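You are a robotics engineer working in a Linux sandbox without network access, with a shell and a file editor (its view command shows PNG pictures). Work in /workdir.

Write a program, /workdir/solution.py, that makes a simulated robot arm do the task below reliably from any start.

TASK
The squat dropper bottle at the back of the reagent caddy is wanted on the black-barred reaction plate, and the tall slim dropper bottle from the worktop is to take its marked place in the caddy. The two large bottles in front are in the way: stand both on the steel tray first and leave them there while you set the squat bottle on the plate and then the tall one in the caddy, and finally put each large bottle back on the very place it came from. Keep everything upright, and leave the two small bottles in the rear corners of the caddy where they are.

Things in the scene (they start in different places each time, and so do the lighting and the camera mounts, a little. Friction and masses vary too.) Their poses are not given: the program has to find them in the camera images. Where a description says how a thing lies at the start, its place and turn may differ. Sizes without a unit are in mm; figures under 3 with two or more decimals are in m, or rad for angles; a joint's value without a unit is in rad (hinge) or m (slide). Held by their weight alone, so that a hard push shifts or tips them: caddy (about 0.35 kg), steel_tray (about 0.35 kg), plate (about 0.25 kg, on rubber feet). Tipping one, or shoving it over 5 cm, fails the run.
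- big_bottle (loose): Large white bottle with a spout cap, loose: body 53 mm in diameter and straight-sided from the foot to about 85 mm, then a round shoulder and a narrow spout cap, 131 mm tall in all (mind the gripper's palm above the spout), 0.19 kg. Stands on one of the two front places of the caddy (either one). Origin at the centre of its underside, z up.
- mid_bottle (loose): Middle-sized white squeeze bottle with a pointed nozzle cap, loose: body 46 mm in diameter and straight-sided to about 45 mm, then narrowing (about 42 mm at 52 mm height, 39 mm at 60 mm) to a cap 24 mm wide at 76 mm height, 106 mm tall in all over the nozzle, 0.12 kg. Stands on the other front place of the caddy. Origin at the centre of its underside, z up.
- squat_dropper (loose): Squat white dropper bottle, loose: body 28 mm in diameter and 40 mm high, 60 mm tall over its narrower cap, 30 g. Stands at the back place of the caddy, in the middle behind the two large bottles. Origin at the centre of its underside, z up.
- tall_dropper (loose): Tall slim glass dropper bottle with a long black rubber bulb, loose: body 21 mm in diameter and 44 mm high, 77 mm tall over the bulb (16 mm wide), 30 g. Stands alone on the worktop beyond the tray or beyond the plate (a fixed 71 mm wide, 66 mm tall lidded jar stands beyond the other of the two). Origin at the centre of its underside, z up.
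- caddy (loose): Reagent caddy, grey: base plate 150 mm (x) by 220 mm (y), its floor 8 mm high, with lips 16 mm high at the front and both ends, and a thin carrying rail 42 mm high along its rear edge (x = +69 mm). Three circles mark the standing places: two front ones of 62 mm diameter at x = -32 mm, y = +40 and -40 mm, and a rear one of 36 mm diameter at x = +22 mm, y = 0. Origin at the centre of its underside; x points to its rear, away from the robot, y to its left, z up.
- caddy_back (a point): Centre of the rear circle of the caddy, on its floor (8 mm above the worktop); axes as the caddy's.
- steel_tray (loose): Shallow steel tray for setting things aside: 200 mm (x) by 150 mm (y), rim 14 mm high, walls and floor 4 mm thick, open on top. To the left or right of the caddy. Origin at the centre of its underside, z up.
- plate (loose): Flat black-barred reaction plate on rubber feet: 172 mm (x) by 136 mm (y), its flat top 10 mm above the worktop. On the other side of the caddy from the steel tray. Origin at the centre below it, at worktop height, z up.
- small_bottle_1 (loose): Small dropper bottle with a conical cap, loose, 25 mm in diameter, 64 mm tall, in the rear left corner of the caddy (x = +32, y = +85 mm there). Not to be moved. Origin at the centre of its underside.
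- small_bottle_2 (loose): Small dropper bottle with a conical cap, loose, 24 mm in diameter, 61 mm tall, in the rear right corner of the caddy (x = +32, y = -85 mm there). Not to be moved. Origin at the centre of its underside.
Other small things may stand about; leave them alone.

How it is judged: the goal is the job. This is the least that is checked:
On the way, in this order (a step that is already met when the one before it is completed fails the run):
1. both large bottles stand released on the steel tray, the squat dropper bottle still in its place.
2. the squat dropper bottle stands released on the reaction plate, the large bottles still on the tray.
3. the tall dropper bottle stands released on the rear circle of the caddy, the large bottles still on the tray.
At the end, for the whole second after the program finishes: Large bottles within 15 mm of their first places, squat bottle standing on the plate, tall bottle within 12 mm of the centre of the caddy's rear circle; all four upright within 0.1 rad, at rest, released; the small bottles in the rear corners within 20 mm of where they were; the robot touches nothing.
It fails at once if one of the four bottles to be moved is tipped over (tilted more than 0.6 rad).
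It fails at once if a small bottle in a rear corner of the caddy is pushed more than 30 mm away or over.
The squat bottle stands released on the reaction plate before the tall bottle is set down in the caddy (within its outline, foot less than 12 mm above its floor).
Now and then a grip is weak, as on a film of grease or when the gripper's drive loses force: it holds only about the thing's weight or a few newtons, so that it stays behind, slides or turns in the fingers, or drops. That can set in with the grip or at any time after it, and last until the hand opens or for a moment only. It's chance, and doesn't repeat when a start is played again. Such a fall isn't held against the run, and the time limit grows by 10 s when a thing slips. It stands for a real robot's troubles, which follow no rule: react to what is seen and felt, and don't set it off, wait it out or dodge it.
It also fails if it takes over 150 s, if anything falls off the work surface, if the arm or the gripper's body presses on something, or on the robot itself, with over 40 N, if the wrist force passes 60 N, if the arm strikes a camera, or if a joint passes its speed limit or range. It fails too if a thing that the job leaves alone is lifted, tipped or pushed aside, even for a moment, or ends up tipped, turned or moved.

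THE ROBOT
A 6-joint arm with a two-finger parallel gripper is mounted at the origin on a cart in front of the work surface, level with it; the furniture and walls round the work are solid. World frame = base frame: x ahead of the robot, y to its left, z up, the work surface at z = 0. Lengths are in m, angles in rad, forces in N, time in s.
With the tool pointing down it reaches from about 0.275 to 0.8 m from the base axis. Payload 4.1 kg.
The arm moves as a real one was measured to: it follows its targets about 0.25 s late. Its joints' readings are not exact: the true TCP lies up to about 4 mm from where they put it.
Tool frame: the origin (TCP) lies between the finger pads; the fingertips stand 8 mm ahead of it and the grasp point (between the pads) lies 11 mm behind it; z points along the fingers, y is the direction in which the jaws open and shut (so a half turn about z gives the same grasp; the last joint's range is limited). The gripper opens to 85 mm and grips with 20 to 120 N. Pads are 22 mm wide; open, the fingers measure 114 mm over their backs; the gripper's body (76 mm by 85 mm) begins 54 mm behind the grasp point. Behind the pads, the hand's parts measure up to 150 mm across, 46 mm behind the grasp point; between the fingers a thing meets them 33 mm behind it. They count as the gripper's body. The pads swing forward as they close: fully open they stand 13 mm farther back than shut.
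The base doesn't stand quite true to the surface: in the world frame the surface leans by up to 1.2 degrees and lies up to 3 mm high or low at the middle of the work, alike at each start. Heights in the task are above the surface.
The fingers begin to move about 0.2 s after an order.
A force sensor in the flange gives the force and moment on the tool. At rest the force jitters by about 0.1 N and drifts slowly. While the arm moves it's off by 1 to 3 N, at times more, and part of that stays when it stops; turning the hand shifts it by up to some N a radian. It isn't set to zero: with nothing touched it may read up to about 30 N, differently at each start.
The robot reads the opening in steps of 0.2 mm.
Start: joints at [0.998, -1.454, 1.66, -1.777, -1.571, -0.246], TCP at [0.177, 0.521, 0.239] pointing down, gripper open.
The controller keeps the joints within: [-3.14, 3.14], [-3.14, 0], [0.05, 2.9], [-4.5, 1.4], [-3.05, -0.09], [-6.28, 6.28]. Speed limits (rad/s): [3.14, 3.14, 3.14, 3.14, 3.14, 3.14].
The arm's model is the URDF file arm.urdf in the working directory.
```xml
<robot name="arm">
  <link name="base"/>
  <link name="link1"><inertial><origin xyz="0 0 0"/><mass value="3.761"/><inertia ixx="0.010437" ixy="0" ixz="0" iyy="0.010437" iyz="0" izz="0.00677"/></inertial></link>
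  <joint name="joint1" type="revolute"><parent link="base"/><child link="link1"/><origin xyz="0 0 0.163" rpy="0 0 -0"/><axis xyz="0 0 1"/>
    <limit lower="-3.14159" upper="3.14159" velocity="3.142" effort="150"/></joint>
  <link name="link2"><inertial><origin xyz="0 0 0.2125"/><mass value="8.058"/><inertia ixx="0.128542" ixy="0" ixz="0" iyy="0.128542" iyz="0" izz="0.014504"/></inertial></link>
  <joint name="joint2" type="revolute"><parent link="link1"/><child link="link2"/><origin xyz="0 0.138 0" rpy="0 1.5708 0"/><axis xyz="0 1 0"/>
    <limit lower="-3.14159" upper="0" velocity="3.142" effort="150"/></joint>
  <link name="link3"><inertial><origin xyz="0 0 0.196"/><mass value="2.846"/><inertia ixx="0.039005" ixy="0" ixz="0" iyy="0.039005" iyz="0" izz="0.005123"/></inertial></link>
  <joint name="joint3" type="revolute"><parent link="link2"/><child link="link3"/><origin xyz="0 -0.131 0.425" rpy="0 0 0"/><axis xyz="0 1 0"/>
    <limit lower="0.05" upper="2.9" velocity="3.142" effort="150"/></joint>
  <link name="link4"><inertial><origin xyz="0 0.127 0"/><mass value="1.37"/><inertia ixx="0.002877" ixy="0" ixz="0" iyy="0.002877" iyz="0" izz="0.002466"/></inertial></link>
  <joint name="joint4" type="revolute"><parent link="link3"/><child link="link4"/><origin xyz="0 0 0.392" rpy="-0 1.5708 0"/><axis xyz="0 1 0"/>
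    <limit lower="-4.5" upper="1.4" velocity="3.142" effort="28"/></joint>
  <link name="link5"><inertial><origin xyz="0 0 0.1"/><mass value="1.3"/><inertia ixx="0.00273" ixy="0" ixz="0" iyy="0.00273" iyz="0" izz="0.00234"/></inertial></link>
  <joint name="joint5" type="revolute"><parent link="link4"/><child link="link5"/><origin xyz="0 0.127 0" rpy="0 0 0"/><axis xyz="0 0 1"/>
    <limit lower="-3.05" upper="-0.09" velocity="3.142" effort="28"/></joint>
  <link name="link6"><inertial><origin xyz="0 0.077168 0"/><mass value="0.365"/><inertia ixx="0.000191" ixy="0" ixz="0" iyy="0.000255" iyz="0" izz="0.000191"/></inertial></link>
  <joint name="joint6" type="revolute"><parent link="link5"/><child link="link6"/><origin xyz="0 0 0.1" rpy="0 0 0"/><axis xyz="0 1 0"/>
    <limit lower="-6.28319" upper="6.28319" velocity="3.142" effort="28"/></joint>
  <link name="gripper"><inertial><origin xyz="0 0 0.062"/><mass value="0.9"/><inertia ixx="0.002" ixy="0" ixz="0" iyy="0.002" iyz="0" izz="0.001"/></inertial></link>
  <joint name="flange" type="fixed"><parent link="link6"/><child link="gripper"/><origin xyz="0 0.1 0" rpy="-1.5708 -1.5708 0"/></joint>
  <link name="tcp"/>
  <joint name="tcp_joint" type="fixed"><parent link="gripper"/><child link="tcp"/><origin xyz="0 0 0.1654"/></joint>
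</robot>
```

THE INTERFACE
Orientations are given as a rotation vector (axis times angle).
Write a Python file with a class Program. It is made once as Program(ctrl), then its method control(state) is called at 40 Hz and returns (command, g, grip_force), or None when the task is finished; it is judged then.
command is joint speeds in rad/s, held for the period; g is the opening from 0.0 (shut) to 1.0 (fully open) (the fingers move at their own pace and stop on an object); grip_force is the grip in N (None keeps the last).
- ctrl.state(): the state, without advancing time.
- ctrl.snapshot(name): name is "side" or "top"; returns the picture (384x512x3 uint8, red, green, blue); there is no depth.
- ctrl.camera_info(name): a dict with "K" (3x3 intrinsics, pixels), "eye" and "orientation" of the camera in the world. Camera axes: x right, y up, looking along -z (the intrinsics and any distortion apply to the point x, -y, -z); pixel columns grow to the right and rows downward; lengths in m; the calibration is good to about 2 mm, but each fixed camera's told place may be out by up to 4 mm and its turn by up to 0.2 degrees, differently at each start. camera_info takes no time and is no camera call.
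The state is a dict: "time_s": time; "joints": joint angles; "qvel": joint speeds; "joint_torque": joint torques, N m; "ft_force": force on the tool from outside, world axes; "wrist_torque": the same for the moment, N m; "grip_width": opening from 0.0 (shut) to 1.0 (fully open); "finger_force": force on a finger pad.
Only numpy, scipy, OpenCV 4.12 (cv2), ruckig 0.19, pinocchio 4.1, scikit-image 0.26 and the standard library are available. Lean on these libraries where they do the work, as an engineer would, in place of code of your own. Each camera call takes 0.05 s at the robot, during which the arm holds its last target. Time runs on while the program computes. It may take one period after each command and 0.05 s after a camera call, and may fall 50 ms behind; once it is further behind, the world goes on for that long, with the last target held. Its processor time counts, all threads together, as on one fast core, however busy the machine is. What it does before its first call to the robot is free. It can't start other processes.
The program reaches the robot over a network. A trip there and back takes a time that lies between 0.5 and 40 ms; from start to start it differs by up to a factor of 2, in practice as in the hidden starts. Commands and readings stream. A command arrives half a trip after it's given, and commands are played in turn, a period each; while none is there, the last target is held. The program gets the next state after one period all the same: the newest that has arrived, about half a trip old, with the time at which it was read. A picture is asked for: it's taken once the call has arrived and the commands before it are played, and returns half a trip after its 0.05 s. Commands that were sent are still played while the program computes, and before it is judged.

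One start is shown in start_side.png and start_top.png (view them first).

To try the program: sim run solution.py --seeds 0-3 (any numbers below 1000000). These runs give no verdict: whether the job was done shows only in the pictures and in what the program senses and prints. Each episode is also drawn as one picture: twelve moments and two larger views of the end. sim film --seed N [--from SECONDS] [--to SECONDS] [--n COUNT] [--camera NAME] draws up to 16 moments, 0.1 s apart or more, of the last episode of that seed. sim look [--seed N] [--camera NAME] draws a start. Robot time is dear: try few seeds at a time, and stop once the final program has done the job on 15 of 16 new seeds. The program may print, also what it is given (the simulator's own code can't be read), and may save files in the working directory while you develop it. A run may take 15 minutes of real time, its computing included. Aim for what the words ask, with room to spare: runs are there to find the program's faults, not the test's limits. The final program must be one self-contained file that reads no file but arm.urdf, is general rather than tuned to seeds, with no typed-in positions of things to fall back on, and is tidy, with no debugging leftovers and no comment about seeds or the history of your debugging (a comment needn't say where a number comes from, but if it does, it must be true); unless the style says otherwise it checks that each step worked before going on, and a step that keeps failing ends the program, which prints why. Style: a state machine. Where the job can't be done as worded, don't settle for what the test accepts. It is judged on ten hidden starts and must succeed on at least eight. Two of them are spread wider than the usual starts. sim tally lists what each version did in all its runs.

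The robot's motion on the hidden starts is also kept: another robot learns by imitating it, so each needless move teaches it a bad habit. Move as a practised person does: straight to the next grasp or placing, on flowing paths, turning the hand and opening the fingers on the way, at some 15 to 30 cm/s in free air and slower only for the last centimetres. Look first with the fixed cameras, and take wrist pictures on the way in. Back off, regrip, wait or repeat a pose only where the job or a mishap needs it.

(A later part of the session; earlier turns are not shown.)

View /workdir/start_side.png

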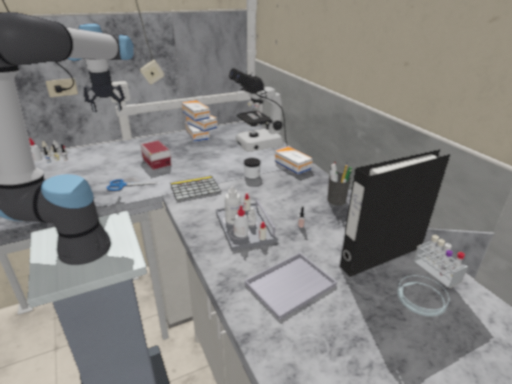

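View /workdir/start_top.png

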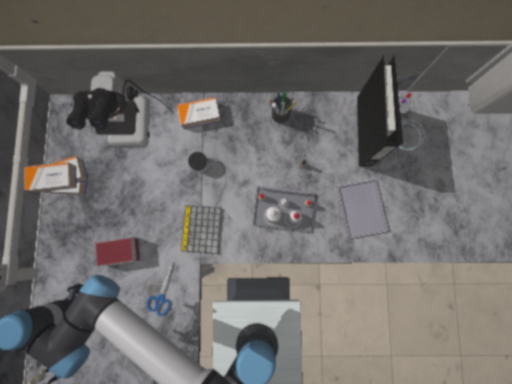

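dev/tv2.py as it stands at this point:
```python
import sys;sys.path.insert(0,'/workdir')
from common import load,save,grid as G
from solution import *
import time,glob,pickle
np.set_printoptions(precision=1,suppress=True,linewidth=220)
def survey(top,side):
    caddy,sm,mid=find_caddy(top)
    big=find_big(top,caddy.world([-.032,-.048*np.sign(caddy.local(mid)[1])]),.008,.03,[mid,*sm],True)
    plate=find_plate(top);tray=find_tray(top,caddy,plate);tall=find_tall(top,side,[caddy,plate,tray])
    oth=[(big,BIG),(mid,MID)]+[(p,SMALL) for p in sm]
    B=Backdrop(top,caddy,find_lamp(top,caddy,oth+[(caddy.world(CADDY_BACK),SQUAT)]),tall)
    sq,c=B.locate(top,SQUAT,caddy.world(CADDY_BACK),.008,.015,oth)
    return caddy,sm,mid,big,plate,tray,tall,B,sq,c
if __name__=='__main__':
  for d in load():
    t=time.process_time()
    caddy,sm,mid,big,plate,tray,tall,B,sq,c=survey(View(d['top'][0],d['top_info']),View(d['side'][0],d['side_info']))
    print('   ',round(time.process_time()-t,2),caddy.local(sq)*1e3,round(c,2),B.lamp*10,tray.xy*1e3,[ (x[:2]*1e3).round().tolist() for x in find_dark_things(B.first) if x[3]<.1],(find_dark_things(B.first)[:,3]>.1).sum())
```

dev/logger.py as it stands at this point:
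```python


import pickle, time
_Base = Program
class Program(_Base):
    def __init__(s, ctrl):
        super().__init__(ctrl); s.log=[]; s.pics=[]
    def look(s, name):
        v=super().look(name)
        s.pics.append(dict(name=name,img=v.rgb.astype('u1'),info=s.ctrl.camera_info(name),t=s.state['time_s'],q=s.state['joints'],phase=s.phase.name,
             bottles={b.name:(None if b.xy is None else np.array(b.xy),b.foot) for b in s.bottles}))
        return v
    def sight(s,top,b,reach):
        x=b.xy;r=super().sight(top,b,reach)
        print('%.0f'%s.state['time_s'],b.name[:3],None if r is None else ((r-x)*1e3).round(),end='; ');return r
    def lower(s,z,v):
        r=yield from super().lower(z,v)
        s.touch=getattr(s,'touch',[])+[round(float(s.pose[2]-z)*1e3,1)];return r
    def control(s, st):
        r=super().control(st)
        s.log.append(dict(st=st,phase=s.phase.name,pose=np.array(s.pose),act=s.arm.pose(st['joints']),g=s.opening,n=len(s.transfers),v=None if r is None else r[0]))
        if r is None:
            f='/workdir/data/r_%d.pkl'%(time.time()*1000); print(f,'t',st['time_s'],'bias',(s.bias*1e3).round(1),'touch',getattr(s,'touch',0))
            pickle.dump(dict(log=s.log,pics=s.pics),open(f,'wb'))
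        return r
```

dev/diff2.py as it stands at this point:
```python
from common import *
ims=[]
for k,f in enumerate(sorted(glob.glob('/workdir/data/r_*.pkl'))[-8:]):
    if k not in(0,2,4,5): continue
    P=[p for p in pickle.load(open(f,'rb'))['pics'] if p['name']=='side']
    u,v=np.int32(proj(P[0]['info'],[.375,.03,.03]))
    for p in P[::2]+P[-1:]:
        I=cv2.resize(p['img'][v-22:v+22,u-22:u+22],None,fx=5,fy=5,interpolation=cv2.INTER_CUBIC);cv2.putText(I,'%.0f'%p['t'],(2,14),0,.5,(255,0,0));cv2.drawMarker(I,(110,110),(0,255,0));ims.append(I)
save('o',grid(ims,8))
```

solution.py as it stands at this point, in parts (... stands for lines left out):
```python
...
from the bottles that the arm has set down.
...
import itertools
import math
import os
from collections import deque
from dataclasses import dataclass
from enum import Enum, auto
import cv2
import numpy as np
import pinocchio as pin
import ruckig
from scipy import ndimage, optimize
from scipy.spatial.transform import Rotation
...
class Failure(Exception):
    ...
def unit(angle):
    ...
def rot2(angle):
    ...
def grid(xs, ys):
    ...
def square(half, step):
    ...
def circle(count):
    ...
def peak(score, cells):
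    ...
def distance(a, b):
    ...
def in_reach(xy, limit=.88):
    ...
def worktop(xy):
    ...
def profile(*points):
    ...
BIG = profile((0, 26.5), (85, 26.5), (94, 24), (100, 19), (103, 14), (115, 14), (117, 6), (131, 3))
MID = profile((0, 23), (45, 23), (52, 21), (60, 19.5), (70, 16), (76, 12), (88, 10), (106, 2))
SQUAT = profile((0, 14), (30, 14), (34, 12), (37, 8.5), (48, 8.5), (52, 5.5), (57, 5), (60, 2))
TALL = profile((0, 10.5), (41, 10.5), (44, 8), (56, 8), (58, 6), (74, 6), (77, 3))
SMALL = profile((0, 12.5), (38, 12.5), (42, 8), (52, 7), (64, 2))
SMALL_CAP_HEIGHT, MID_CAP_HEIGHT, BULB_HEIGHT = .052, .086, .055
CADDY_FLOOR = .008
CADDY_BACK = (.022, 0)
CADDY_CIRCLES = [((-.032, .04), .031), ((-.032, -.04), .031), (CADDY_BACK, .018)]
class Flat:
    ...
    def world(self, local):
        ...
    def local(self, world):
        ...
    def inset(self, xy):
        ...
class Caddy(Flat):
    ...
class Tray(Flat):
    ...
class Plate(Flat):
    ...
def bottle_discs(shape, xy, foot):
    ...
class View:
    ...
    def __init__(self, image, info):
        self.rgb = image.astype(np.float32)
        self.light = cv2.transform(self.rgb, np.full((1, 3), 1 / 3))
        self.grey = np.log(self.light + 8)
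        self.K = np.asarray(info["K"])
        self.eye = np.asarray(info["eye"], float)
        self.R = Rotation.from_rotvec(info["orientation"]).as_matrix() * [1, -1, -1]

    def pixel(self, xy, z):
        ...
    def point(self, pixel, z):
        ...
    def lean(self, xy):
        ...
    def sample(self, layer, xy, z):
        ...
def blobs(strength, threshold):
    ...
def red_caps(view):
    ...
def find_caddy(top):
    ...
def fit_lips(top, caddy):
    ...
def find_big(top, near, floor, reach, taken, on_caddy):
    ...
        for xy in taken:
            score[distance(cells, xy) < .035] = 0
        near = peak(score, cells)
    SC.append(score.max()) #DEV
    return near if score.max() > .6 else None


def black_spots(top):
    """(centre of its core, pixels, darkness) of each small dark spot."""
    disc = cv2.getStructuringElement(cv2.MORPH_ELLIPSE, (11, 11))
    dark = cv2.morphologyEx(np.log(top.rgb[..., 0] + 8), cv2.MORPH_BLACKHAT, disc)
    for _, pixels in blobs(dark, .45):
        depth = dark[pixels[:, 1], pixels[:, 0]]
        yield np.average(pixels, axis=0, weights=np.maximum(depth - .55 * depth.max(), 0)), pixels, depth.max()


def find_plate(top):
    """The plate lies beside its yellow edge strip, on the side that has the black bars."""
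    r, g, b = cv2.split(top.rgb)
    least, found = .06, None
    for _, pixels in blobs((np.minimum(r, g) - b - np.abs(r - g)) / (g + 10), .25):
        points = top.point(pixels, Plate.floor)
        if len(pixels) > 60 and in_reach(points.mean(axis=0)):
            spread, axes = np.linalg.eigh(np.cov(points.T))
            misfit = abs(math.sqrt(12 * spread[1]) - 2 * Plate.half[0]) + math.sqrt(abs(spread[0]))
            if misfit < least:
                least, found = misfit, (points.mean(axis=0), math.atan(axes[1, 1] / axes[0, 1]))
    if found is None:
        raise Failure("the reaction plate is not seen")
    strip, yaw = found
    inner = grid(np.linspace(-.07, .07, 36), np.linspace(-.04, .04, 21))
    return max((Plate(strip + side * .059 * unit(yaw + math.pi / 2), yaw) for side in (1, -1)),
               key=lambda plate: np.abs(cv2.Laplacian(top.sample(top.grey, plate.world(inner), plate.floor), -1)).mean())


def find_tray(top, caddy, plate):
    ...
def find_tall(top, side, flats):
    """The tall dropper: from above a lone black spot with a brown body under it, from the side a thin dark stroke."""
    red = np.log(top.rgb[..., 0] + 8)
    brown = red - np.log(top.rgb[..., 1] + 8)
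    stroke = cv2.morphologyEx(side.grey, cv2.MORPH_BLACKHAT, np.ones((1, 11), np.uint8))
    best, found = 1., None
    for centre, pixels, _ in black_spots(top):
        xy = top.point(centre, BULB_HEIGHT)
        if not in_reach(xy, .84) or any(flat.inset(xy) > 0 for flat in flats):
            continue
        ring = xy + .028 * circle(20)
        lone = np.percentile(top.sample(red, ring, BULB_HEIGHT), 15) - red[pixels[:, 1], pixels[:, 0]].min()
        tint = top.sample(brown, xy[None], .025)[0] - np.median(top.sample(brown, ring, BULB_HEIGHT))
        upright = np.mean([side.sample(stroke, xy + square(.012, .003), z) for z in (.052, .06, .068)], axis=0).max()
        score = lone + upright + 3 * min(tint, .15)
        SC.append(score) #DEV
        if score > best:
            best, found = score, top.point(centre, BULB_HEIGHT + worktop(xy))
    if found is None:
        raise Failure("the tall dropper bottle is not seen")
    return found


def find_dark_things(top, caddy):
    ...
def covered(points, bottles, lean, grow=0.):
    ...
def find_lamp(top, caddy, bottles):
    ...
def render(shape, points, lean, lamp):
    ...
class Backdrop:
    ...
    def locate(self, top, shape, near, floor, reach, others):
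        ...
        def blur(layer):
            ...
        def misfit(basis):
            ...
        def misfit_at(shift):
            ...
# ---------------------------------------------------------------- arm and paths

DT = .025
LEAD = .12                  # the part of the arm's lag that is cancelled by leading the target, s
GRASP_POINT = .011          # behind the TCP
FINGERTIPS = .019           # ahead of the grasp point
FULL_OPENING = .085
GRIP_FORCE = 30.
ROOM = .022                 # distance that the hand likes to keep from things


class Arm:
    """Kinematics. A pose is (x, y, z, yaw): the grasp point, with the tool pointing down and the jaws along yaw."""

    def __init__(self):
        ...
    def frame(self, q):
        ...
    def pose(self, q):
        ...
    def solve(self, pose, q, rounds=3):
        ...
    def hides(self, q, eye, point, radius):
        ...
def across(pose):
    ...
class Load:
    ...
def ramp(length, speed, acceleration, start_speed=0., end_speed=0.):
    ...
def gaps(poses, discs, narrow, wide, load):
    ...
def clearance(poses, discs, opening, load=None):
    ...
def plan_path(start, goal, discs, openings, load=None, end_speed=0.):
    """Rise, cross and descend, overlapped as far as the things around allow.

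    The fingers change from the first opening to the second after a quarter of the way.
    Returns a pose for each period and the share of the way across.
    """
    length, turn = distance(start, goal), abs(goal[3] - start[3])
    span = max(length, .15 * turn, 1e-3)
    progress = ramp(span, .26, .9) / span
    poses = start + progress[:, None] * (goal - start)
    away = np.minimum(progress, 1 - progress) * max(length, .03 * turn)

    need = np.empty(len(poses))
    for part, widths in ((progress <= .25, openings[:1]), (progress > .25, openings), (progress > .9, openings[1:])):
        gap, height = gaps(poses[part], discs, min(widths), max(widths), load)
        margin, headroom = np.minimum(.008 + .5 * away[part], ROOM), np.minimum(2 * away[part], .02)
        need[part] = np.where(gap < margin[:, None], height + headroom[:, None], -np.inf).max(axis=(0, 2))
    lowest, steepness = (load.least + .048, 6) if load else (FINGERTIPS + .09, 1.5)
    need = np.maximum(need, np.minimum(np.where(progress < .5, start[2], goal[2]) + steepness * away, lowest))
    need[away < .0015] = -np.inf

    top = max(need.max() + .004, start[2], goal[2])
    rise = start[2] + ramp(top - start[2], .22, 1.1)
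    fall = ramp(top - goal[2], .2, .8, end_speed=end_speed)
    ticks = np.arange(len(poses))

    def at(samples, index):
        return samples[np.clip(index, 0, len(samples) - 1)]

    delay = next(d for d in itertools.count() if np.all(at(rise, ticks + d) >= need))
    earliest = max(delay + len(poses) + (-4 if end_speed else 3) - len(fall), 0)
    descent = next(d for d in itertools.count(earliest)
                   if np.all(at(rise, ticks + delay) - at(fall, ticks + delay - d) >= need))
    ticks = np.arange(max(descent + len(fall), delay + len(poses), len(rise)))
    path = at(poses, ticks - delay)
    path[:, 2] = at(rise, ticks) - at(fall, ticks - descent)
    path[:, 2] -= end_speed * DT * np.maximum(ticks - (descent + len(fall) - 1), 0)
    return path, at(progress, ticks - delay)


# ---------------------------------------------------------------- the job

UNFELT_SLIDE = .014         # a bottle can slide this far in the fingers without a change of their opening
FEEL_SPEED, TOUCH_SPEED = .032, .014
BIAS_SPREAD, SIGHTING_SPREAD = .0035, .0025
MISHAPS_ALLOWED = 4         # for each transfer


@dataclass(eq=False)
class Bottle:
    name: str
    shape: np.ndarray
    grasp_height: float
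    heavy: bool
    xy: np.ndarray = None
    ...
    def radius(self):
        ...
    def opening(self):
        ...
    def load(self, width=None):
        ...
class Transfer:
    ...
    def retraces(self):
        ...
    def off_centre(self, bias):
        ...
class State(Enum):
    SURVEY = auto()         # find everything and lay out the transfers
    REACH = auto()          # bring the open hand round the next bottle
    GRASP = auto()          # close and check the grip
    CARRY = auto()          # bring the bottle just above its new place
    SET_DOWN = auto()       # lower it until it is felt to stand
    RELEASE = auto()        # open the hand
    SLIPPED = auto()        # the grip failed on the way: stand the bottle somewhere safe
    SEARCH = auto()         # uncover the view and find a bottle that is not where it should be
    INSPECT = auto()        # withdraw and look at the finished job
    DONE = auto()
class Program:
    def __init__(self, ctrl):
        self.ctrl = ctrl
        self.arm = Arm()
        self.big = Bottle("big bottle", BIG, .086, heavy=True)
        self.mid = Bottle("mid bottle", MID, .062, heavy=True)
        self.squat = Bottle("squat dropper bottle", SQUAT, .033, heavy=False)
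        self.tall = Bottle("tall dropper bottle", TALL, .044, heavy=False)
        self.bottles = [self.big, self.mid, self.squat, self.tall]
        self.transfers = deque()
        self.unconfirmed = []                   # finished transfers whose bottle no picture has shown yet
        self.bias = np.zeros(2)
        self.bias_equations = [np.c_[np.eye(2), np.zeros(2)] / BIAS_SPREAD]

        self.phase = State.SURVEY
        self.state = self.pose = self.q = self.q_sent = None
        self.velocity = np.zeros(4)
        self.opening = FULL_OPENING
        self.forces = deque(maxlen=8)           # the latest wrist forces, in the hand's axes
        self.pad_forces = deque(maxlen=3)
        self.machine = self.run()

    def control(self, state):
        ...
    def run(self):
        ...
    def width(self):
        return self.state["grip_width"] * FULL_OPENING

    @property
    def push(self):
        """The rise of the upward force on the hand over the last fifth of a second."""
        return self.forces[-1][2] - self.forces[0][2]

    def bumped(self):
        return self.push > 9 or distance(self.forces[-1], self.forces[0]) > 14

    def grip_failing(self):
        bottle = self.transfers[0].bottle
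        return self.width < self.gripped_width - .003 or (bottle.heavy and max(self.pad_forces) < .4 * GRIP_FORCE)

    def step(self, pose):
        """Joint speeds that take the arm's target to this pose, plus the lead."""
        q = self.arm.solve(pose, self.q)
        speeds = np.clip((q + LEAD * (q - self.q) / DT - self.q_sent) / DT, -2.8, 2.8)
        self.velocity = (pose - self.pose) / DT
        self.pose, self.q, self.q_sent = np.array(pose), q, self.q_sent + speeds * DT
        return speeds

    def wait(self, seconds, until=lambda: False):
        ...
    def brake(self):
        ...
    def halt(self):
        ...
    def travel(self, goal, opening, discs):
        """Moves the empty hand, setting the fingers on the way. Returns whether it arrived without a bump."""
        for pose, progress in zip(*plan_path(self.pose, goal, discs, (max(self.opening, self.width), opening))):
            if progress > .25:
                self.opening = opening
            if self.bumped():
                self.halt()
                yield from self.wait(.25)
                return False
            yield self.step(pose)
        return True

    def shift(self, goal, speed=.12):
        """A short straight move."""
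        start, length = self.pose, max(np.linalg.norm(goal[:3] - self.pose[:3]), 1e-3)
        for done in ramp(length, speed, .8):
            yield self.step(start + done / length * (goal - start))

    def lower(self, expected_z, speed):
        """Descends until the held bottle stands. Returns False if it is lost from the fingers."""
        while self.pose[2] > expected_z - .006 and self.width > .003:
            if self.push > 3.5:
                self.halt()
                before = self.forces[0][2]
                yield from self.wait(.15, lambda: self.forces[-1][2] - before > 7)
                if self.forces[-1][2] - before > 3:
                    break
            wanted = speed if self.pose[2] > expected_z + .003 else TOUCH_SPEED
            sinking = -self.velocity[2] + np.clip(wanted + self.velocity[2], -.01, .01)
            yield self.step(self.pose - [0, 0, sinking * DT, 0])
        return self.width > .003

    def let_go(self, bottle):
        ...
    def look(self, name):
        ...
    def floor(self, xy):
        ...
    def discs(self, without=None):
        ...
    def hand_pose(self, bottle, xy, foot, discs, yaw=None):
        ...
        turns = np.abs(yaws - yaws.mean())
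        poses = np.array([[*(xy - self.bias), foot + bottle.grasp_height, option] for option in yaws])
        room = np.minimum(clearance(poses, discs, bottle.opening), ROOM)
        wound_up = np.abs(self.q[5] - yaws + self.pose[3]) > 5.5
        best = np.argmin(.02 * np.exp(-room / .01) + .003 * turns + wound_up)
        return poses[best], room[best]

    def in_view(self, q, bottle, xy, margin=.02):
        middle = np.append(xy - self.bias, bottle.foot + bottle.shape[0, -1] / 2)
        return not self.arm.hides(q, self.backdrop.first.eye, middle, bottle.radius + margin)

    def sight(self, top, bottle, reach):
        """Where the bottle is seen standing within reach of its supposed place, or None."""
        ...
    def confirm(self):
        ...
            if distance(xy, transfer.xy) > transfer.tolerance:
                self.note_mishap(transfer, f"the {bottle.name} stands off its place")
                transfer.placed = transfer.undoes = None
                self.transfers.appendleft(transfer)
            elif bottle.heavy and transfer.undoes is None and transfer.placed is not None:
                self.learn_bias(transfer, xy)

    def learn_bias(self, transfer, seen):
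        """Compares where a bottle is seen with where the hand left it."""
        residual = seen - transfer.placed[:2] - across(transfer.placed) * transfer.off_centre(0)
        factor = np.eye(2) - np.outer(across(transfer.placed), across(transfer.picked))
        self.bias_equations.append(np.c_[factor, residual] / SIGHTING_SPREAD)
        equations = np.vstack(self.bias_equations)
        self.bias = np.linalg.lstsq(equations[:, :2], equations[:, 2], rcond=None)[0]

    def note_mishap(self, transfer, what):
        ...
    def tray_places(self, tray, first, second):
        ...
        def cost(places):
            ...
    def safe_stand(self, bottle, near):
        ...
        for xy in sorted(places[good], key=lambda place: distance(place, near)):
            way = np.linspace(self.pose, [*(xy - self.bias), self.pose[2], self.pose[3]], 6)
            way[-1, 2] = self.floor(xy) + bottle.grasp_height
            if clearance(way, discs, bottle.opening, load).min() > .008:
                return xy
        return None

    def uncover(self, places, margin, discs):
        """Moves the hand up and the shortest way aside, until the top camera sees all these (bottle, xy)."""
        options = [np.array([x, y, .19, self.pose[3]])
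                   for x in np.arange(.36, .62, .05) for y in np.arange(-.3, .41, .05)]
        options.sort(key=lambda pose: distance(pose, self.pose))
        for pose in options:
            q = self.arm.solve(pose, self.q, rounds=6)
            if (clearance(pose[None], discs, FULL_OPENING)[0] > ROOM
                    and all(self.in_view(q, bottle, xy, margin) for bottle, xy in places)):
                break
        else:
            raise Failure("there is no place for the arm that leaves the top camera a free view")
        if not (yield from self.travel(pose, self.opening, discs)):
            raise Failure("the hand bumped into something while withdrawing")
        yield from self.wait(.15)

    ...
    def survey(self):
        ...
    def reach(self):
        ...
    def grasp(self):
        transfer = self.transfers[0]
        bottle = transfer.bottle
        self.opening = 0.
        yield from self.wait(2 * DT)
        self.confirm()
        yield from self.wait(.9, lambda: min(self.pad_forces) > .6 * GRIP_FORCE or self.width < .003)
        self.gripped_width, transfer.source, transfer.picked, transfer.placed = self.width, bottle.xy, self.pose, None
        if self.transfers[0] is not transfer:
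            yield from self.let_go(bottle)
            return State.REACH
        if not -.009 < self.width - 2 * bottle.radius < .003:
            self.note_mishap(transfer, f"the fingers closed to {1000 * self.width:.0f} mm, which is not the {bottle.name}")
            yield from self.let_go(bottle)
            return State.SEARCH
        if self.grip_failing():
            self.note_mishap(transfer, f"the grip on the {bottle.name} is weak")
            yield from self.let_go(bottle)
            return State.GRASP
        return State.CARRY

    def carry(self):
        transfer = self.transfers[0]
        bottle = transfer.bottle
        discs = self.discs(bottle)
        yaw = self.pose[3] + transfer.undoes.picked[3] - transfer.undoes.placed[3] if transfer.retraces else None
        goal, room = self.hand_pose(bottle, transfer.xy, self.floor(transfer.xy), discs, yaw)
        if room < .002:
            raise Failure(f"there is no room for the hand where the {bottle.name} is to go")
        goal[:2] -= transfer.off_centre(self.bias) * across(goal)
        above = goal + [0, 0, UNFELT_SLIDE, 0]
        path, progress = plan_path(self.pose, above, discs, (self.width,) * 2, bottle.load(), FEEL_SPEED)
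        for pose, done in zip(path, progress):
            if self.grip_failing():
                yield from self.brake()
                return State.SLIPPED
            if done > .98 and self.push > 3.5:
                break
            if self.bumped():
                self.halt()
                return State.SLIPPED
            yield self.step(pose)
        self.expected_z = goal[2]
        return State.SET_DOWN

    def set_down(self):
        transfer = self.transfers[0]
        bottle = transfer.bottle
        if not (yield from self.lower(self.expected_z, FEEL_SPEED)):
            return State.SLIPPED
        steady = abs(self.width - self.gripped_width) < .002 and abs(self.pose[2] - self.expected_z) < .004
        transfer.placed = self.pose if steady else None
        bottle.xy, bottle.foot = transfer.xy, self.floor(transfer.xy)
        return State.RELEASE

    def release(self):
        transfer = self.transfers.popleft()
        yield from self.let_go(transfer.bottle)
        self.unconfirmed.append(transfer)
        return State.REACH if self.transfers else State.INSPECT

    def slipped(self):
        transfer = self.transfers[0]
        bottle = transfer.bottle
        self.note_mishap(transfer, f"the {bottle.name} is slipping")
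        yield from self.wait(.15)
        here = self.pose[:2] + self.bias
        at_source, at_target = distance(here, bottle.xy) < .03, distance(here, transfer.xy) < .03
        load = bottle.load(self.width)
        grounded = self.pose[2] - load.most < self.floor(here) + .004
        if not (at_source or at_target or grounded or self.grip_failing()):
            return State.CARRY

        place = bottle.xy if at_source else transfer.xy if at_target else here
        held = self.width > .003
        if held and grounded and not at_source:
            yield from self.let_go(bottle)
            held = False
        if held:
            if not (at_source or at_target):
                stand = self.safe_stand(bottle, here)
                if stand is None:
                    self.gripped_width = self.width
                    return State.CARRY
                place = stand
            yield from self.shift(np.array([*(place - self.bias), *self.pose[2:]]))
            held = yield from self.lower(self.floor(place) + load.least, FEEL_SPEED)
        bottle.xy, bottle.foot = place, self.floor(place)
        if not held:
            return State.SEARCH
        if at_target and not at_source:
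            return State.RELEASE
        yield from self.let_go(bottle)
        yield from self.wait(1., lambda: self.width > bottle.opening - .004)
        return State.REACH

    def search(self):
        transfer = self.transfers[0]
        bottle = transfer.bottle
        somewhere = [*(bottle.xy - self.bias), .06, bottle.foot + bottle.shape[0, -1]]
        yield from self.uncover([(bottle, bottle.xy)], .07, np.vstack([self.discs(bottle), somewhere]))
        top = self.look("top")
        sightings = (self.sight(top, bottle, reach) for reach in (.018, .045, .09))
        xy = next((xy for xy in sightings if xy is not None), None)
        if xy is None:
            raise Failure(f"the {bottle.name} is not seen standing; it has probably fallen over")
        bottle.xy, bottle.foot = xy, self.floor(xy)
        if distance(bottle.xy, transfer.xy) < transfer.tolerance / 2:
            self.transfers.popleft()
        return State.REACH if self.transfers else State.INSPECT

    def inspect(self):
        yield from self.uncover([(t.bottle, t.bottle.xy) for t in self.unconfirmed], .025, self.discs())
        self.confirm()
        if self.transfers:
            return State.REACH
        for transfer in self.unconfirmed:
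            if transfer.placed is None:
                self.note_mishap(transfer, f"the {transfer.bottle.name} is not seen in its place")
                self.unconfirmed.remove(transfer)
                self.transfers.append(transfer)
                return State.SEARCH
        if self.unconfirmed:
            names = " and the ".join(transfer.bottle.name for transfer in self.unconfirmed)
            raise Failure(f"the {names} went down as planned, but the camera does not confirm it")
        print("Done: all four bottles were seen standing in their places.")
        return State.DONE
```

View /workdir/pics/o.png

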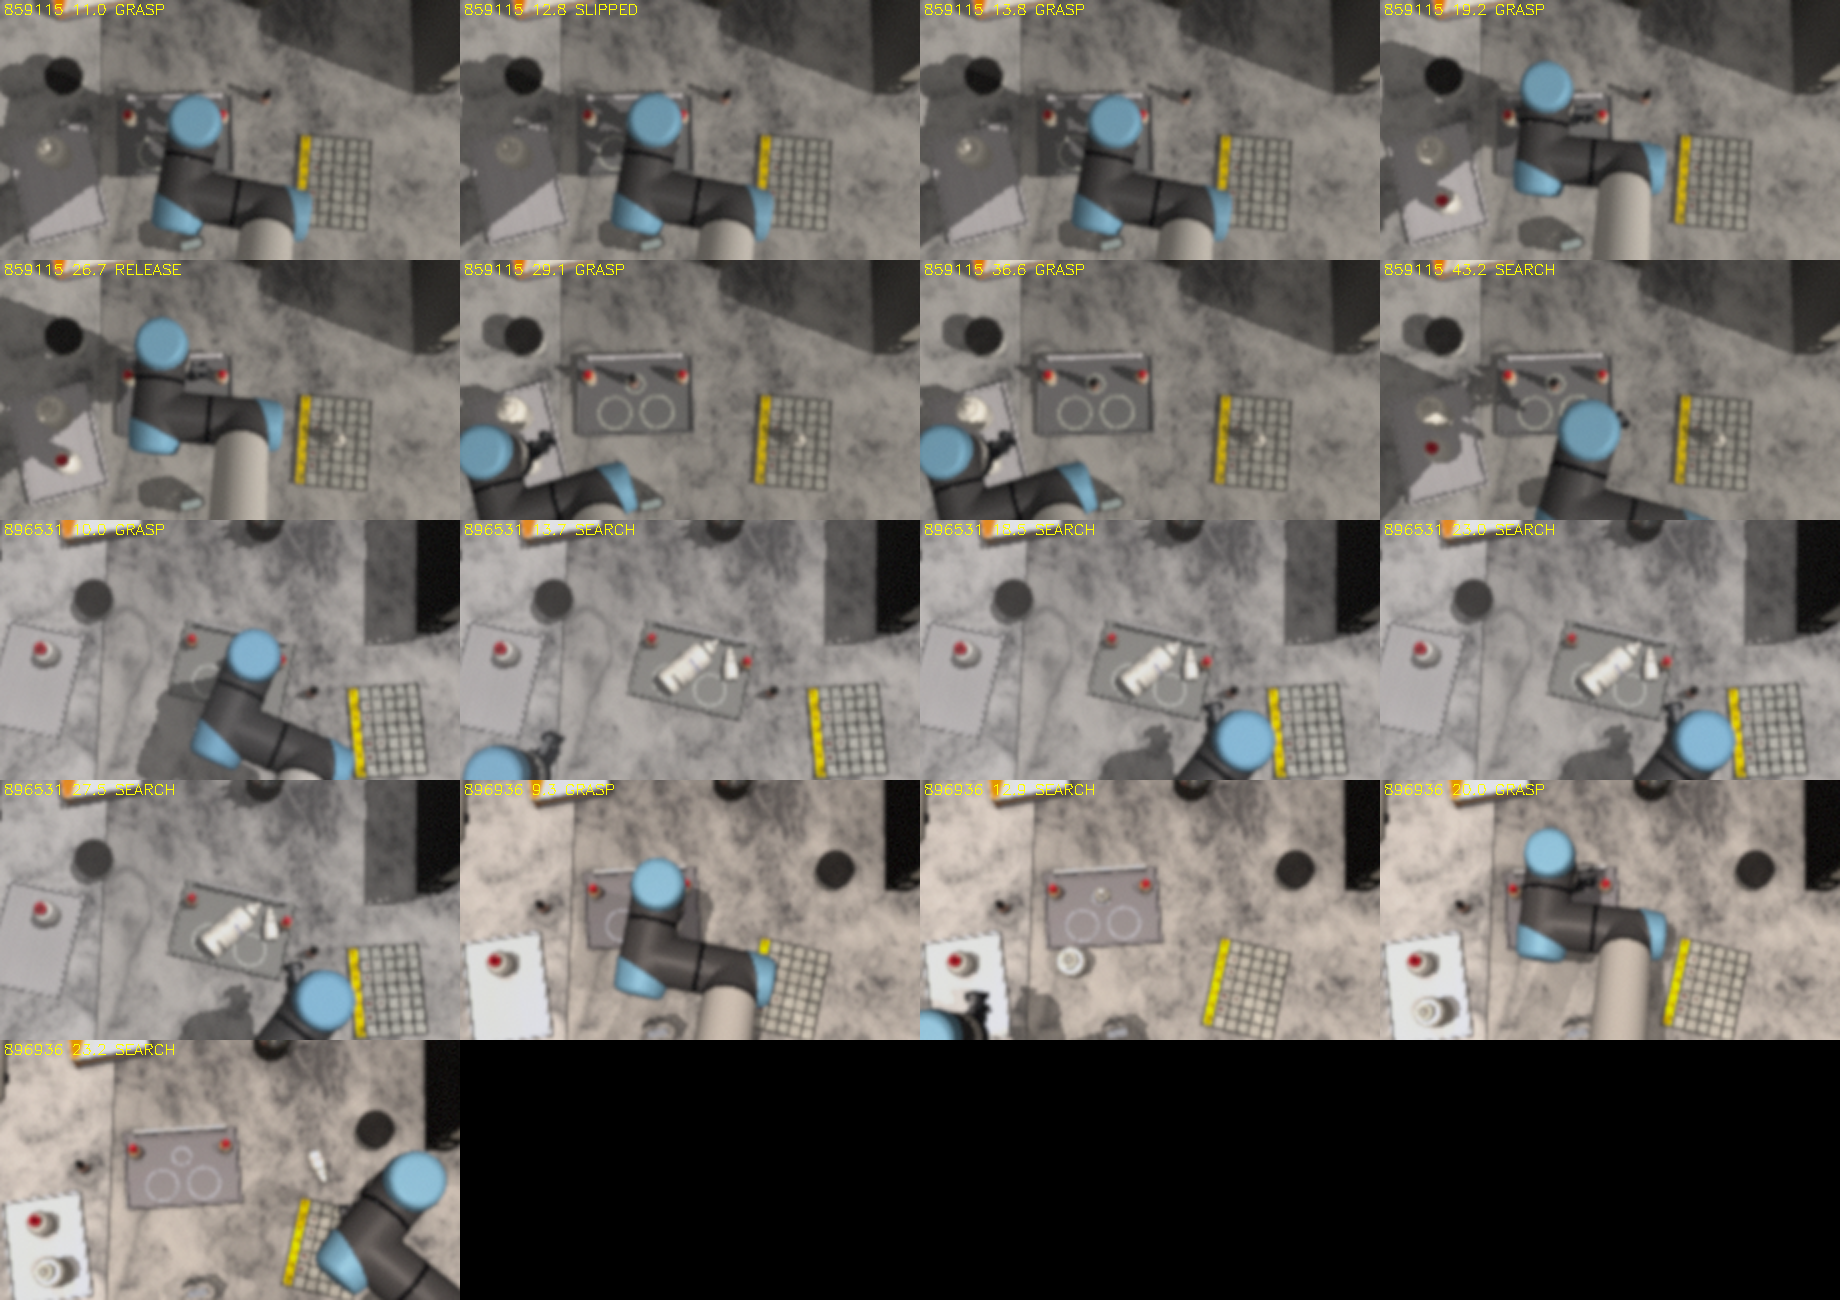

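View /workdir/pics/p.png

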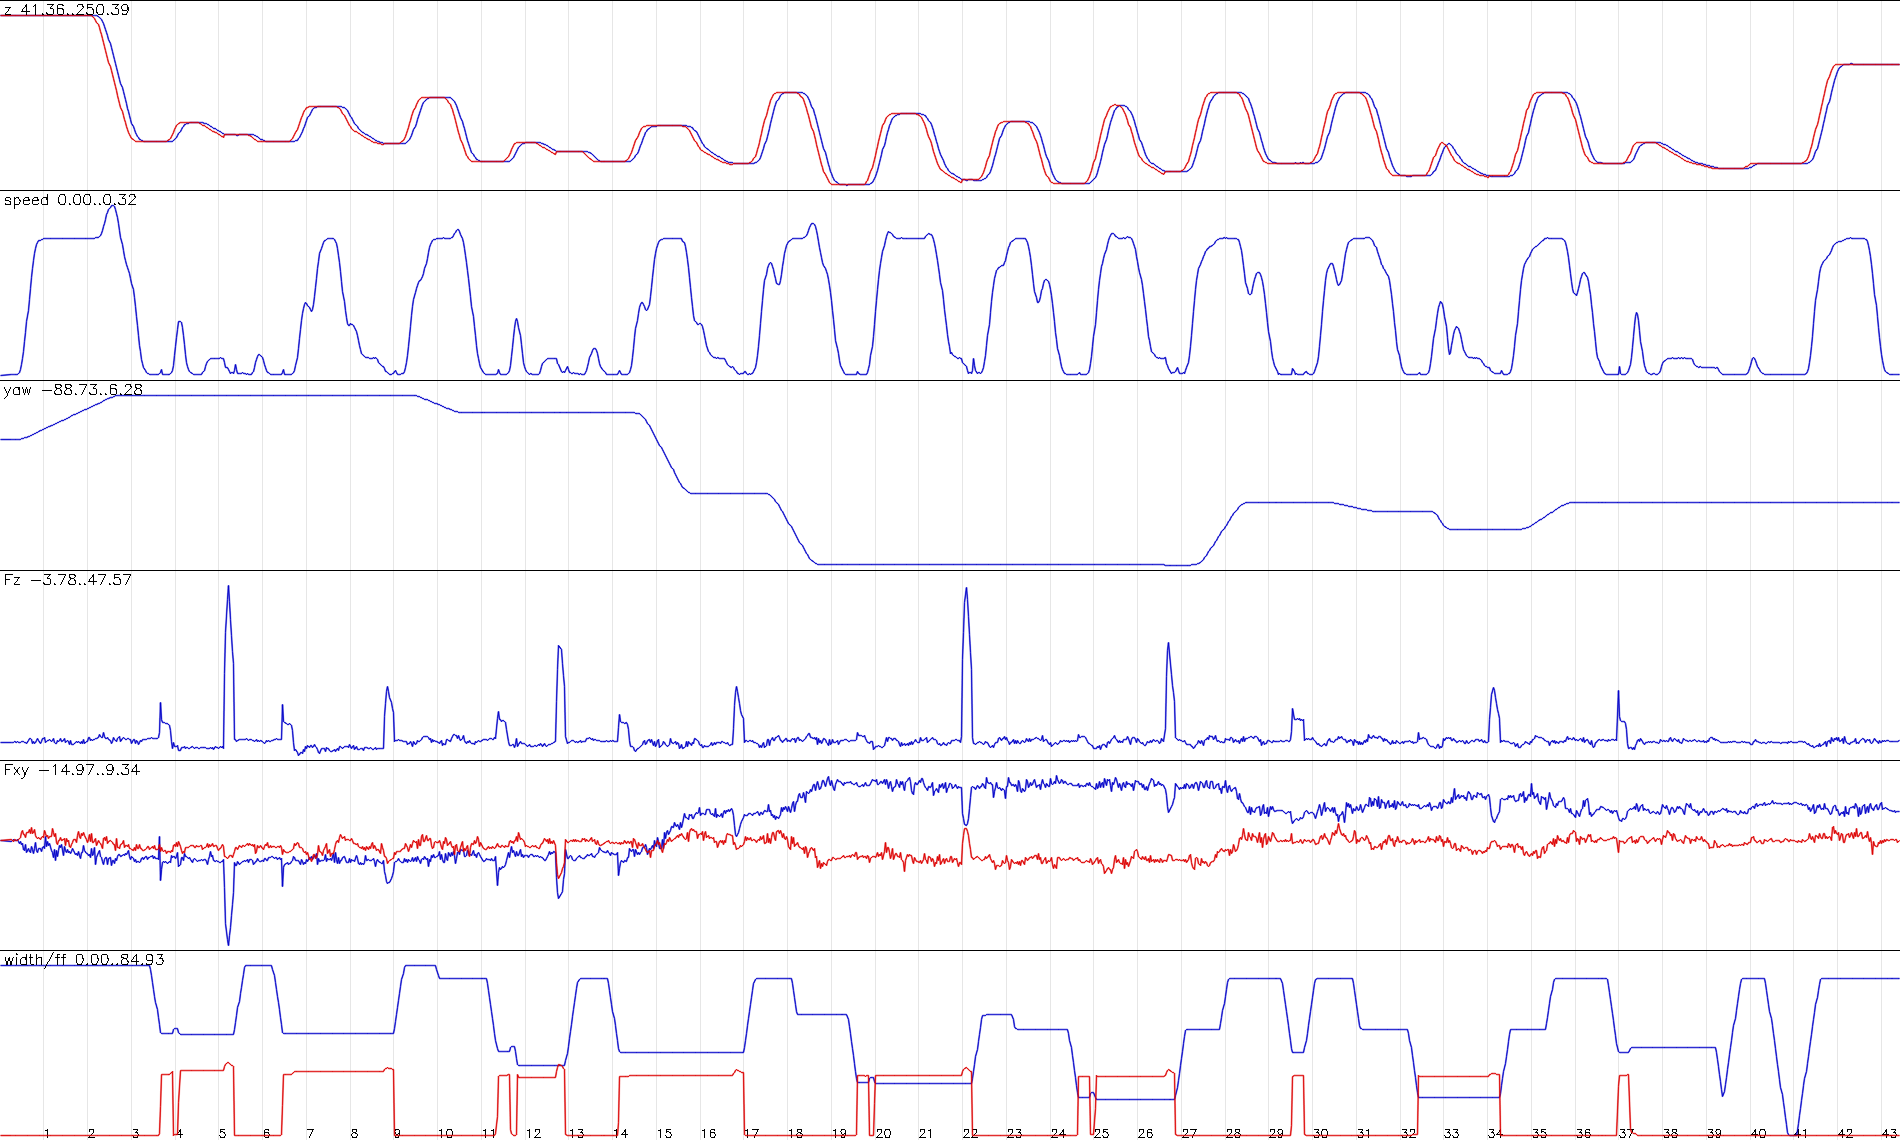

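```bash
cd /workdir/dev; cat > z2.py <<'E'
from tv2 import *
P=pickle.load(open(glob.glob('../data/r_*859115.pkl')[0],'rb'))['pics'];V=lambda p:View(p['img'],p['info'])
caddy,sm,mid,big,plate,tray,tall,B,sq,c=survey(V(P[0]),V(P[1]));back=caddy.world(CADDY_BACK);ims=[]
for p,xy in ((P[0],tall),(P[1],tall),(P[-3],back),(P[-2],back),(P[-1],tray.xy)):
    v=V(p);Z=10;u,w=np.int32(v.pixel(xy,.03));I=cv2.resize(p['img'][w-20:w+20,u-20:u+20],None,fx=Z,fy=Z,interpolation=cv2.INTER_CUBIC);I=cv2.normalize(I,None,0,255,cv2.NORM_MINMAX)
    f=lambda q:np.int32((q-[u-20,w-20]+.5)*Z)
    cv2.polylines(I,[f(v.pixel(xy+.018*circle(30),.008))],True,(0,160,255));cv2.circle(I,tuple(f(v.pixel(xy,.063)).tolist()),2,(0,255,0),-1)
    for c,px,d in black_spots(v): cv2.circle(I,tuple(f(c).tolist()),2,(255,0,255),-1)
    ims.append(I)
    if xy is back: print((B.locate(v,TALL,back,.008,.018,[(x,SMALL) for x in sm])[0]-back)*1e3)
save('o',G(ims,5))
E
python3 z2.py
```

View /workdir/pics/o.png

```text
[1. 0.]
[-8. -5.]
```

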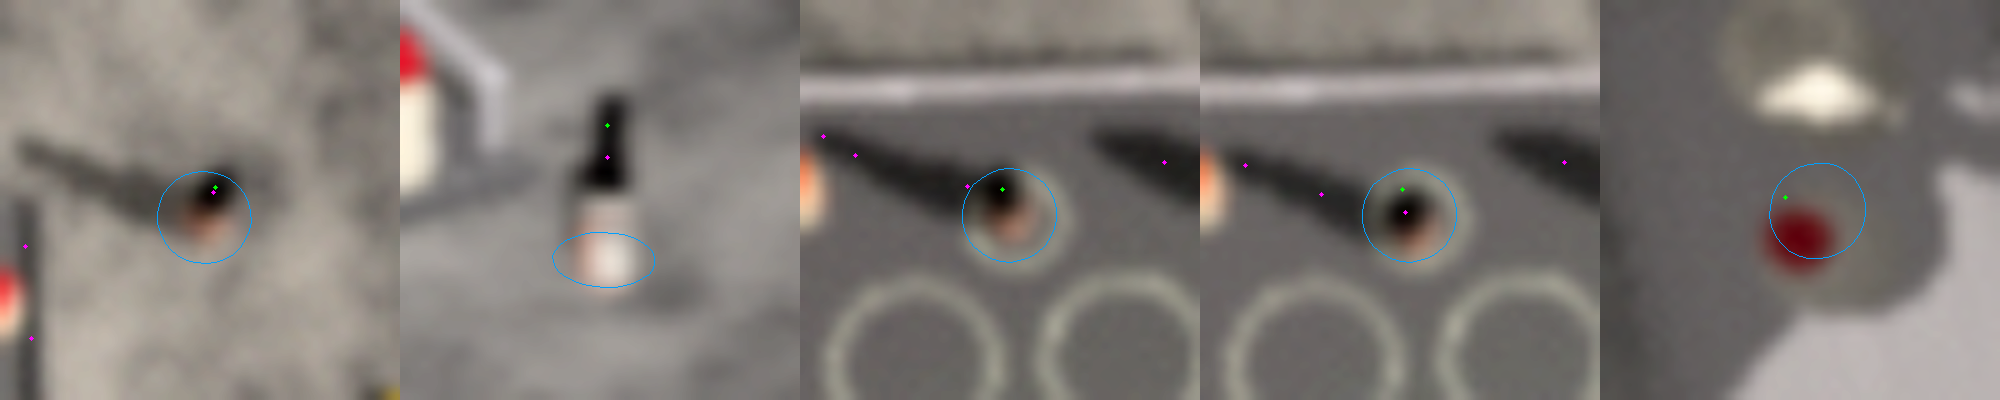

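```bash
cd /workdir; python3 - <<'E'
s=open('solution.py').read()
def rep(a,b,n=1):
    global s
    assert s.count(a)==n,(a,s.count(a)); s=s.replace(a,b)
def between(a,b,new):
    global s
    i=s.index(a);j=s.index(b,i); s=s[:i]+new+s[j:]
between("def black_spots","def find_plate",'''def black_spots(top):
    """(centre, level of red in it, depth below its surroundings) of each small dark spot."""
    red = cv2.GaussianBlur(top.red, (0, 0), .6)
    dark = cv2.morphologyEx(red, cv2.MORPH_BLACKHAT, cv2.getStructuringElement(cv2.MORPH_ELLIPSE, (11, 11)))
    pits = (red == cv2.erode(red, np.ones((5, 5), np.uint8))) & (dark > .45)
    for row, col in np.argwhere(pits[2:-2, 2:-2]) + 2:
        core = np.maximum(red[row, col] + .4 * dark[row, col] - red[row - 2:row + 3, col - 2:col + 3], 0)
        yield np.array([col, row]) - 2 + ndimage.center_of_mass(core)[::-1], red[row, col], dark[row, col]


''')
rep("        self.grey = np.log(self.light + 8)\n","        self.grey, self.red = np.log(self.light + 8), np.log(self.rgb[..., 0] + 8)\n")
rep("    red = np.log(top.rgb[..., 0] + 8)\n    brown = red -","    brown = top.red -")
rep("for centre, pixels, _ in black_spots(top):","for centre, level, _ in black_spots(top):")
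rep("np.percentile(top.sample(red, ring, BULB_HEIGHT), 15) - red[pixels[:, 1], pixels[:, 0]].min()","np.percentile(top.sample(top.red, ring, BULB_HEIGHT), 15) - level")
between("    def in_view(","    def learn_bias",'''    def in_view(self, q, bottle, margin, unshaded=False):
        """Whether the arm at q leaves the bottle visible to the top camera, and if so asked, in the lamp's light."""
        middle = np.append(bottle.xy - self.bias, bottle.foot + bottle.shape[0, -1] / 2)
        eyes = [self.backdrop.first.eye] + [middle + [*self.backdrop.lamp, 1]] * unshaded
        return not any(self.arm.hides(q, eye, middle, bottle.radius + margin) for eye in eyes)

    def others(self, bottle):
        return [(b.xy, b.shape) for b in self.bottles if b is not bottle] + [(xy, SMALL) for xy in self.smalls]

    def fit_outline(self, top, bottle, near, reach):
        """Where the bottle's whole outline fits within reach of a place, or None."""
        xy, share = self.backdrop.locate(top, bottle.shape, near, self.floor(near), reach, self.others(bottle))
        return xy if share > .5 else None

    def sight(self, top, bottle, reach):
        """Where the bottle's most telling feature puts it, within reach of its supposed place; or None."""
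        near, floor, taken = bottle.xy, self.floor(bottle.xy), [xy for xy, _ in self.others(bottle)]
        if bottle is self.squat:
            places = [self.fit_outline(top, bottle, near, reach)]
        elif bottle is self.big:
            places = [find_big(top, near, floor, reach, taken, self.backdrop.caddy.inset(near) > 0)]
        elif bottle is self.mid:
            places = [top.point(cap, floor + MID_CAP_HEIGHT) for cap in red_caps(top)]
        else:
            spots = sorted(black_spots(top), key=lambda spot: spot[1])
            places = [top.point(centre, floor + BULB_HEIGHT) for centre, _, _ in spots]
        return next((xy for xy in places
                     if xy is not None and distance(xy, near) < reach and distance(taken, xy).min() > .02), None)

    def confirm(self):
        """Checks the bottles set down earlier, as far as the arm lets the top camera see them."""
        visible = [transfer for transfer in self.unconfirmed if self.in_view(self.q, transfer.bottle, .02)]
        top = self.look("top") if visible else None
        for transfer in visible:
            bottle = transfer.bottle
            xy = self.sight(top, bottle, .022)
            if xy is None:
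                continue
            if distance(xy, transfer.xy) > transfer.tolerance:
                second_opinion = self.fit_outline(top, bottle, xy, .018)
                if second_opinion is None or distance(second_opinion, xy) > .005:
                    continue
                self.note_mishap(transfer, f"the {bottle.name} stands off its place")
                transfer.placed = transfer.undoes = None
                self.transfers.appendleft(transfer)
            elif bottle in (self.big, self.mid) and transfer.undoes is None and transfer.placed is not None:
                self.learn_bias(transfer, xy)
            bottle.xy = xy
            self.unconfirmed.remove(transfer)

''')
between("    def uncover(","        if not (yield from self.travel(pose",'''    def uncover(self, bottles, margin, discs, shun_shade):
        """Moves the hand up and the shortest way aside, until the top camera sees all round these bottles."""
        poses = [np.array([x, y, .19, self.pose[3]]) for x in np.arange(.36, .62, .05) for y in np.arange(-.3, .41, .05)]
        poses.sort(key=lambda option: distance(option, self.pose))
        for unshaded, pose in itertools.product(sorted({shun_shade, False}, reverse=True), poses):
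            q = self.arm.solve(pose, self.q, rounds=6)
            if (all(self.in_view(q, bottle, margin, unshaded) for bottle in bottles)
                    and clearance(pose[None], discs, FULL_OPENING)[0] > ROOM):
                break
        else:
            raise Failure("there is no place for the arm that leaves the top camera a free view")
''')
between("        yield from self.uncover([(bottle, bottle.xy)]","        bottle.xy, bottle.foot = xy, self.floor(xy)",'''        yield from self.uncover([bottle], .06, np.vstack([self.discs(bottle), somewhere]), shun_shade=True)
        top = self.look("top")
        for reach in (.018, .04, .07):
            xy = self.sight(top, bottle, reach)
            # Away from its place, a cap or bulb may be that of a fallen bottle: the outline has to fit as well.
            if xy is not None and (distance(xy, bottle.xy) < .01 or self.fit_outline(top, bottle, xy, .005) is not None):
                break
        else:
            raise Failure(f"the {bottle.name} is not seen standing; it has probably fallen over")
''')
rep("self.uncover([(t.bottle, t.bottle.xy) for t in self.unconfirmed], .025, self.discs())","self.uncover([transfer.bottle for transfer in self.unconfirmed], .025, self.discs(), shun_shade=False)")
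rep("    heavy: bool\n","");rep(", heavy=True","",2);rep(", heavy=False","",2)
between("    def grip_failing","    def step(",'''    def grip_failing(self):
        return self.width < self.gripped_width - .003 or max(self.pad_forces) < .4 * GRIP_FORCE

    def zero_forces(self):
        self.forces.extend([self.forces[-1]] * self.forces.maxlen)

''')
rep("        for pose, progress in zip(*plan_path(self.pose, goal, discs, (max","        self.zero_forces()\n        for pose, progress in zip(*plan_path(self.pose, goal, discs, (max")
between("        above = goal +","            yield self.step(pose)\n        self.expected_z",'''        load = bottle.load(self.width if self.has_slid else None)
        above = goal + [0, 0, max(load.most - load.least, UNFELT_SLIDE), 0]
        self.zero_forces()
        for pose in plan_path(self.pose, above, discs, (self.width,) * 2, load, self.feel_speed)[0]:
            if self.grip_failing():
                yield from self.brake()
                return State.SLIPPED
            if distance(pose, goal) < .001 and self.push > 3.5:
                break
            if self.bumped():
                self.halt()
                return State.SLIPPED
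''')
rep("self.lower(self.expected_z, FEEL_SPEED)","self.lower(self.expected_z)")
rep("def lower(self, expected_z, speed):","def lower(self, expected_z):")
rep("wanted = speed if","wanted = self.feel_speed if")
rep('''    def bumped(self):''','''    @property
    def feel_speed(self):
        return SLID_FEEL_SPEED if self.has_slid else FEEL_SPEED

    def bumped(self):''')
rep("FEEL_SPEED, TOUCH_SPEED = .032, .014","FEEL_SPEED, SLID_FEEL_SPEED, TOUCH_SPEED = .03, .022, .014")
rep("MISHAPS_ALLOWED = 4 ","MISHAPS_ALLOWED = 3 ")
rep("        self.gripped_width, transfer.source, transfer.picked, transfer.placed = self.width, bottle.xy, self.pose, None\n","        self.gripped_width, self.has_slid = self.width, False\n        transfer.source, transfer.picked, transfer.placed = bottle.xy, self.pose, None\n")
rep("steady = abs(self.width - self.gripped_width) < .002 and abs(self.pose[2] - self.expected_z) < .004","steady = not self.has_slid and abs(self.pose[2] - self.expected_z) < .004")
between("    def slipped(self):","    def search(self):",'''    def slipped(self):
        transfer = self.transfers[0]
        bottle = transfer.bottle
        self.note_mishap(transfer, f"the {bottle.name} is slipping")
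        self.has_slid = True
        yield from self.wait(.1)
        here, load = self.pose[:2] + self.bias, bottle.load(self.width)
        at_source = distance(here, bottle.xy) < .03
        at_target = distance(here, transfer.xy) < .03 and not at_source
        place = bottle.xy if at_source else transfer.xy if at_target else here
        held = self.width > EMPTY
        if held and not at_source and self.pose[2] - load.most < self.floor(here) + .004:
            yield from self.let_go(bottle)      # it has come down to the ground already
            held = False
        if held and not (at_source or at_target):
            place = self.safe_stand(bottle, here) if self.grip_failing() else None
            if place is None:
                self.gripped_width = self.width
                return State.CARRY
        if held:
            over = np.array([*(place - self.bias), *self.pose[2:]])
            yield from self.shift(over)
            over[2] = min(over[2], self.floor(place) + load.most + .006)
            yield from self.shift(over)
            held = yield from self.lower(self.floor(place) + load.least)
        bottle.xy, bottle.foot = place, self.floor(place)
        if not held:
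            return State.SEARCH
        if at_target:
            return State.RELEASE
        yield from self.let_go(bottle)
        yield from self.wait(1., lambda: self.width > bottle.opening - .004)
        return State.REACH

''')
s=s.replace("self.width > .003","self.width > EMPTY").replace("self.width < .003","self.width < EMPTY")
rep("GRIP_FORCE = 30.\n","EMPTY = .003                # below this opening the fingers hold nothing\nGRIP_FORCE = 30.\n")
rep("        self.pad_forces = deque(maxlen=3)\n","        self.pad_forces = deque(maxlen=3)\n        self.gripped_width, self.has_slid, self.expected_z = 0., False, 0.\n")
rep("        self.transfers = deque()\n","        self.flats = self.smalls = self.fixtures = self.backdrop = None\n        self.transfers = deque()\n")
rep("ramp(span, .26, .9)","ramp(span, .25, .9)");rep("ramp(top - goal[2], .2, .8,","ramp(top - goal[2], .19, .8,")
rep("        start, length = self.pose, max(np.linalg.norm(goal[:3] - self.pose[:3]), 1e-3)\n        for done in ramp(length, speed, .8):","        start, length = self.pose, np.linalg.norm(goal[:3] - self.pose[:3])\n        for done in ramp(length, .12, .8) if length > .0005 else ():")
rep("def shift(self, goal, speed=.12):","def shift(self, goal):")
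open('solution.py','w').write(s)
s=open('dev/logger.py').read();s=s.replace("lower(s,z,v)","lower(s,z)").replace("lower(z,v)","lower(z)");open('dev/logger.py','w').write(s)
E
cd dev; python3 off.py 0 64 | sed 's/.*tall//; s/bind.*//' | paste - - - - - - - -; cat > tall3.py <<'E'
from tv2 import *
arm=Arm();out=[]
for f in sorted(glob.glob('/workdir/data/r_*.pkl')):
    P=pickle.load(open(f,'rb'))['pics'];V=lambda p:View(p['img'],p['info'])
    caddy,sm,mid,big,plate,tray,tall,B,sq,c=survey(V(P[0]),V(P[1]));back=caddy.world(CADDY_BACK)
    for p in P[2:]:
        if p['name']=='top' and distance(p['bottles'][list(p['bottles'])[3]][0],back)<.015 and not arm.hides(p['q'],p['info']['eye'],np.array([*back,.045]),.03):
            v=V(p);pl=[v.point(c,.008+BULB_HEIGHT) for c,_,_ in sorted(black_spots(v),key=lambda s:s[1])];pl=[x for x in pl if distance(x,back)<.022]
            out.append(str(((pl[0]-back)*1e3).round()) if pl else 'None');break
print(*out)
E
python3 tall3.py
```

```text
 [20.4  7.4] 	 [22.7  7.2] 	 [22.1  8.6] 	 [21.   9.5] 	 [22.9 12. ] 	 [22.6 10.8] 	 [23.6 10.1] 	 [23.1 11. ] 
 [14.3  6.3] 	 [16.8  9.9] 	 [23.5 13.4] 	 [20.5  9.4] 	 [24.2 10.1] 	 [22.2  6.7] 	 [18.9  8.7] 	 [22.4  7.5] 
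 [17.4 10.9] 	 [21.8  8.4] 	 [27.9 10.4] 	 [16.4  8. ] 	 [20.8  7.8] 	 [22.7  9.6] 	 [19.2  5.5] 	 [24.8 12.4] 
 [26.8  9.3] 	 [21.4  7.7] 	 [24.5 11.1] 	 [18.9  6.1] 	 [22.3  5.8] 	 [26.3 11.1] 	 [20.9  9.7] 	 [21.4 12.3] 
 [20.6  9.5] 	 [20.5  5.4] 	 [24.7  9.9] 	 [25.  11.6] 	 [18.9  5.3] 	 [18.5  8.2] 	 [22.1 11. ] 	 [22.8  8.4] 
 [21.7 10.1] 	 [20.4  9.1] 	 [25.3  9.9] 	 [22.1  6.4] 	 [20.9  8.1] 	 [22.8  5.8] 	 [24.2  9.2] 	 [24.8 11.2] 
 [24.   7.2] 	 [23.2  7.4] 	 [17.3  7.2] 	 [26.4  9.5] 	 [21.4 11.6] 	 [21.2 10.2] 	 [18.1  5.3] 	 [25.6  6. ] 
 [18.9  9.1] 	 [20.6  7. ] 	 [19.2  8.4] 	 [21.6  5.4] 	 [21.3 10.5] 	 [22.7  8.6] 	 [17.2 10.6] 	 [21.6 10.6] 
[1. 1.] [3. 2.] [ 3. -1.] [3. 4.] [2. 1.] [3. 5.] [-0. -1.] [-0.  2.] [-1. -2.] [1. 1.] [0. 2.] [-3.  2.] [3. 2.] [-4.  4.] [ 0. -3.] [-4.  0.] [2. 0.] [-2.  2.] [ 2. -0.] [-1.  0.] [-4.  1.] [3. 3.] [1. 3.] [-3.  5.] [-0.  3.]
```

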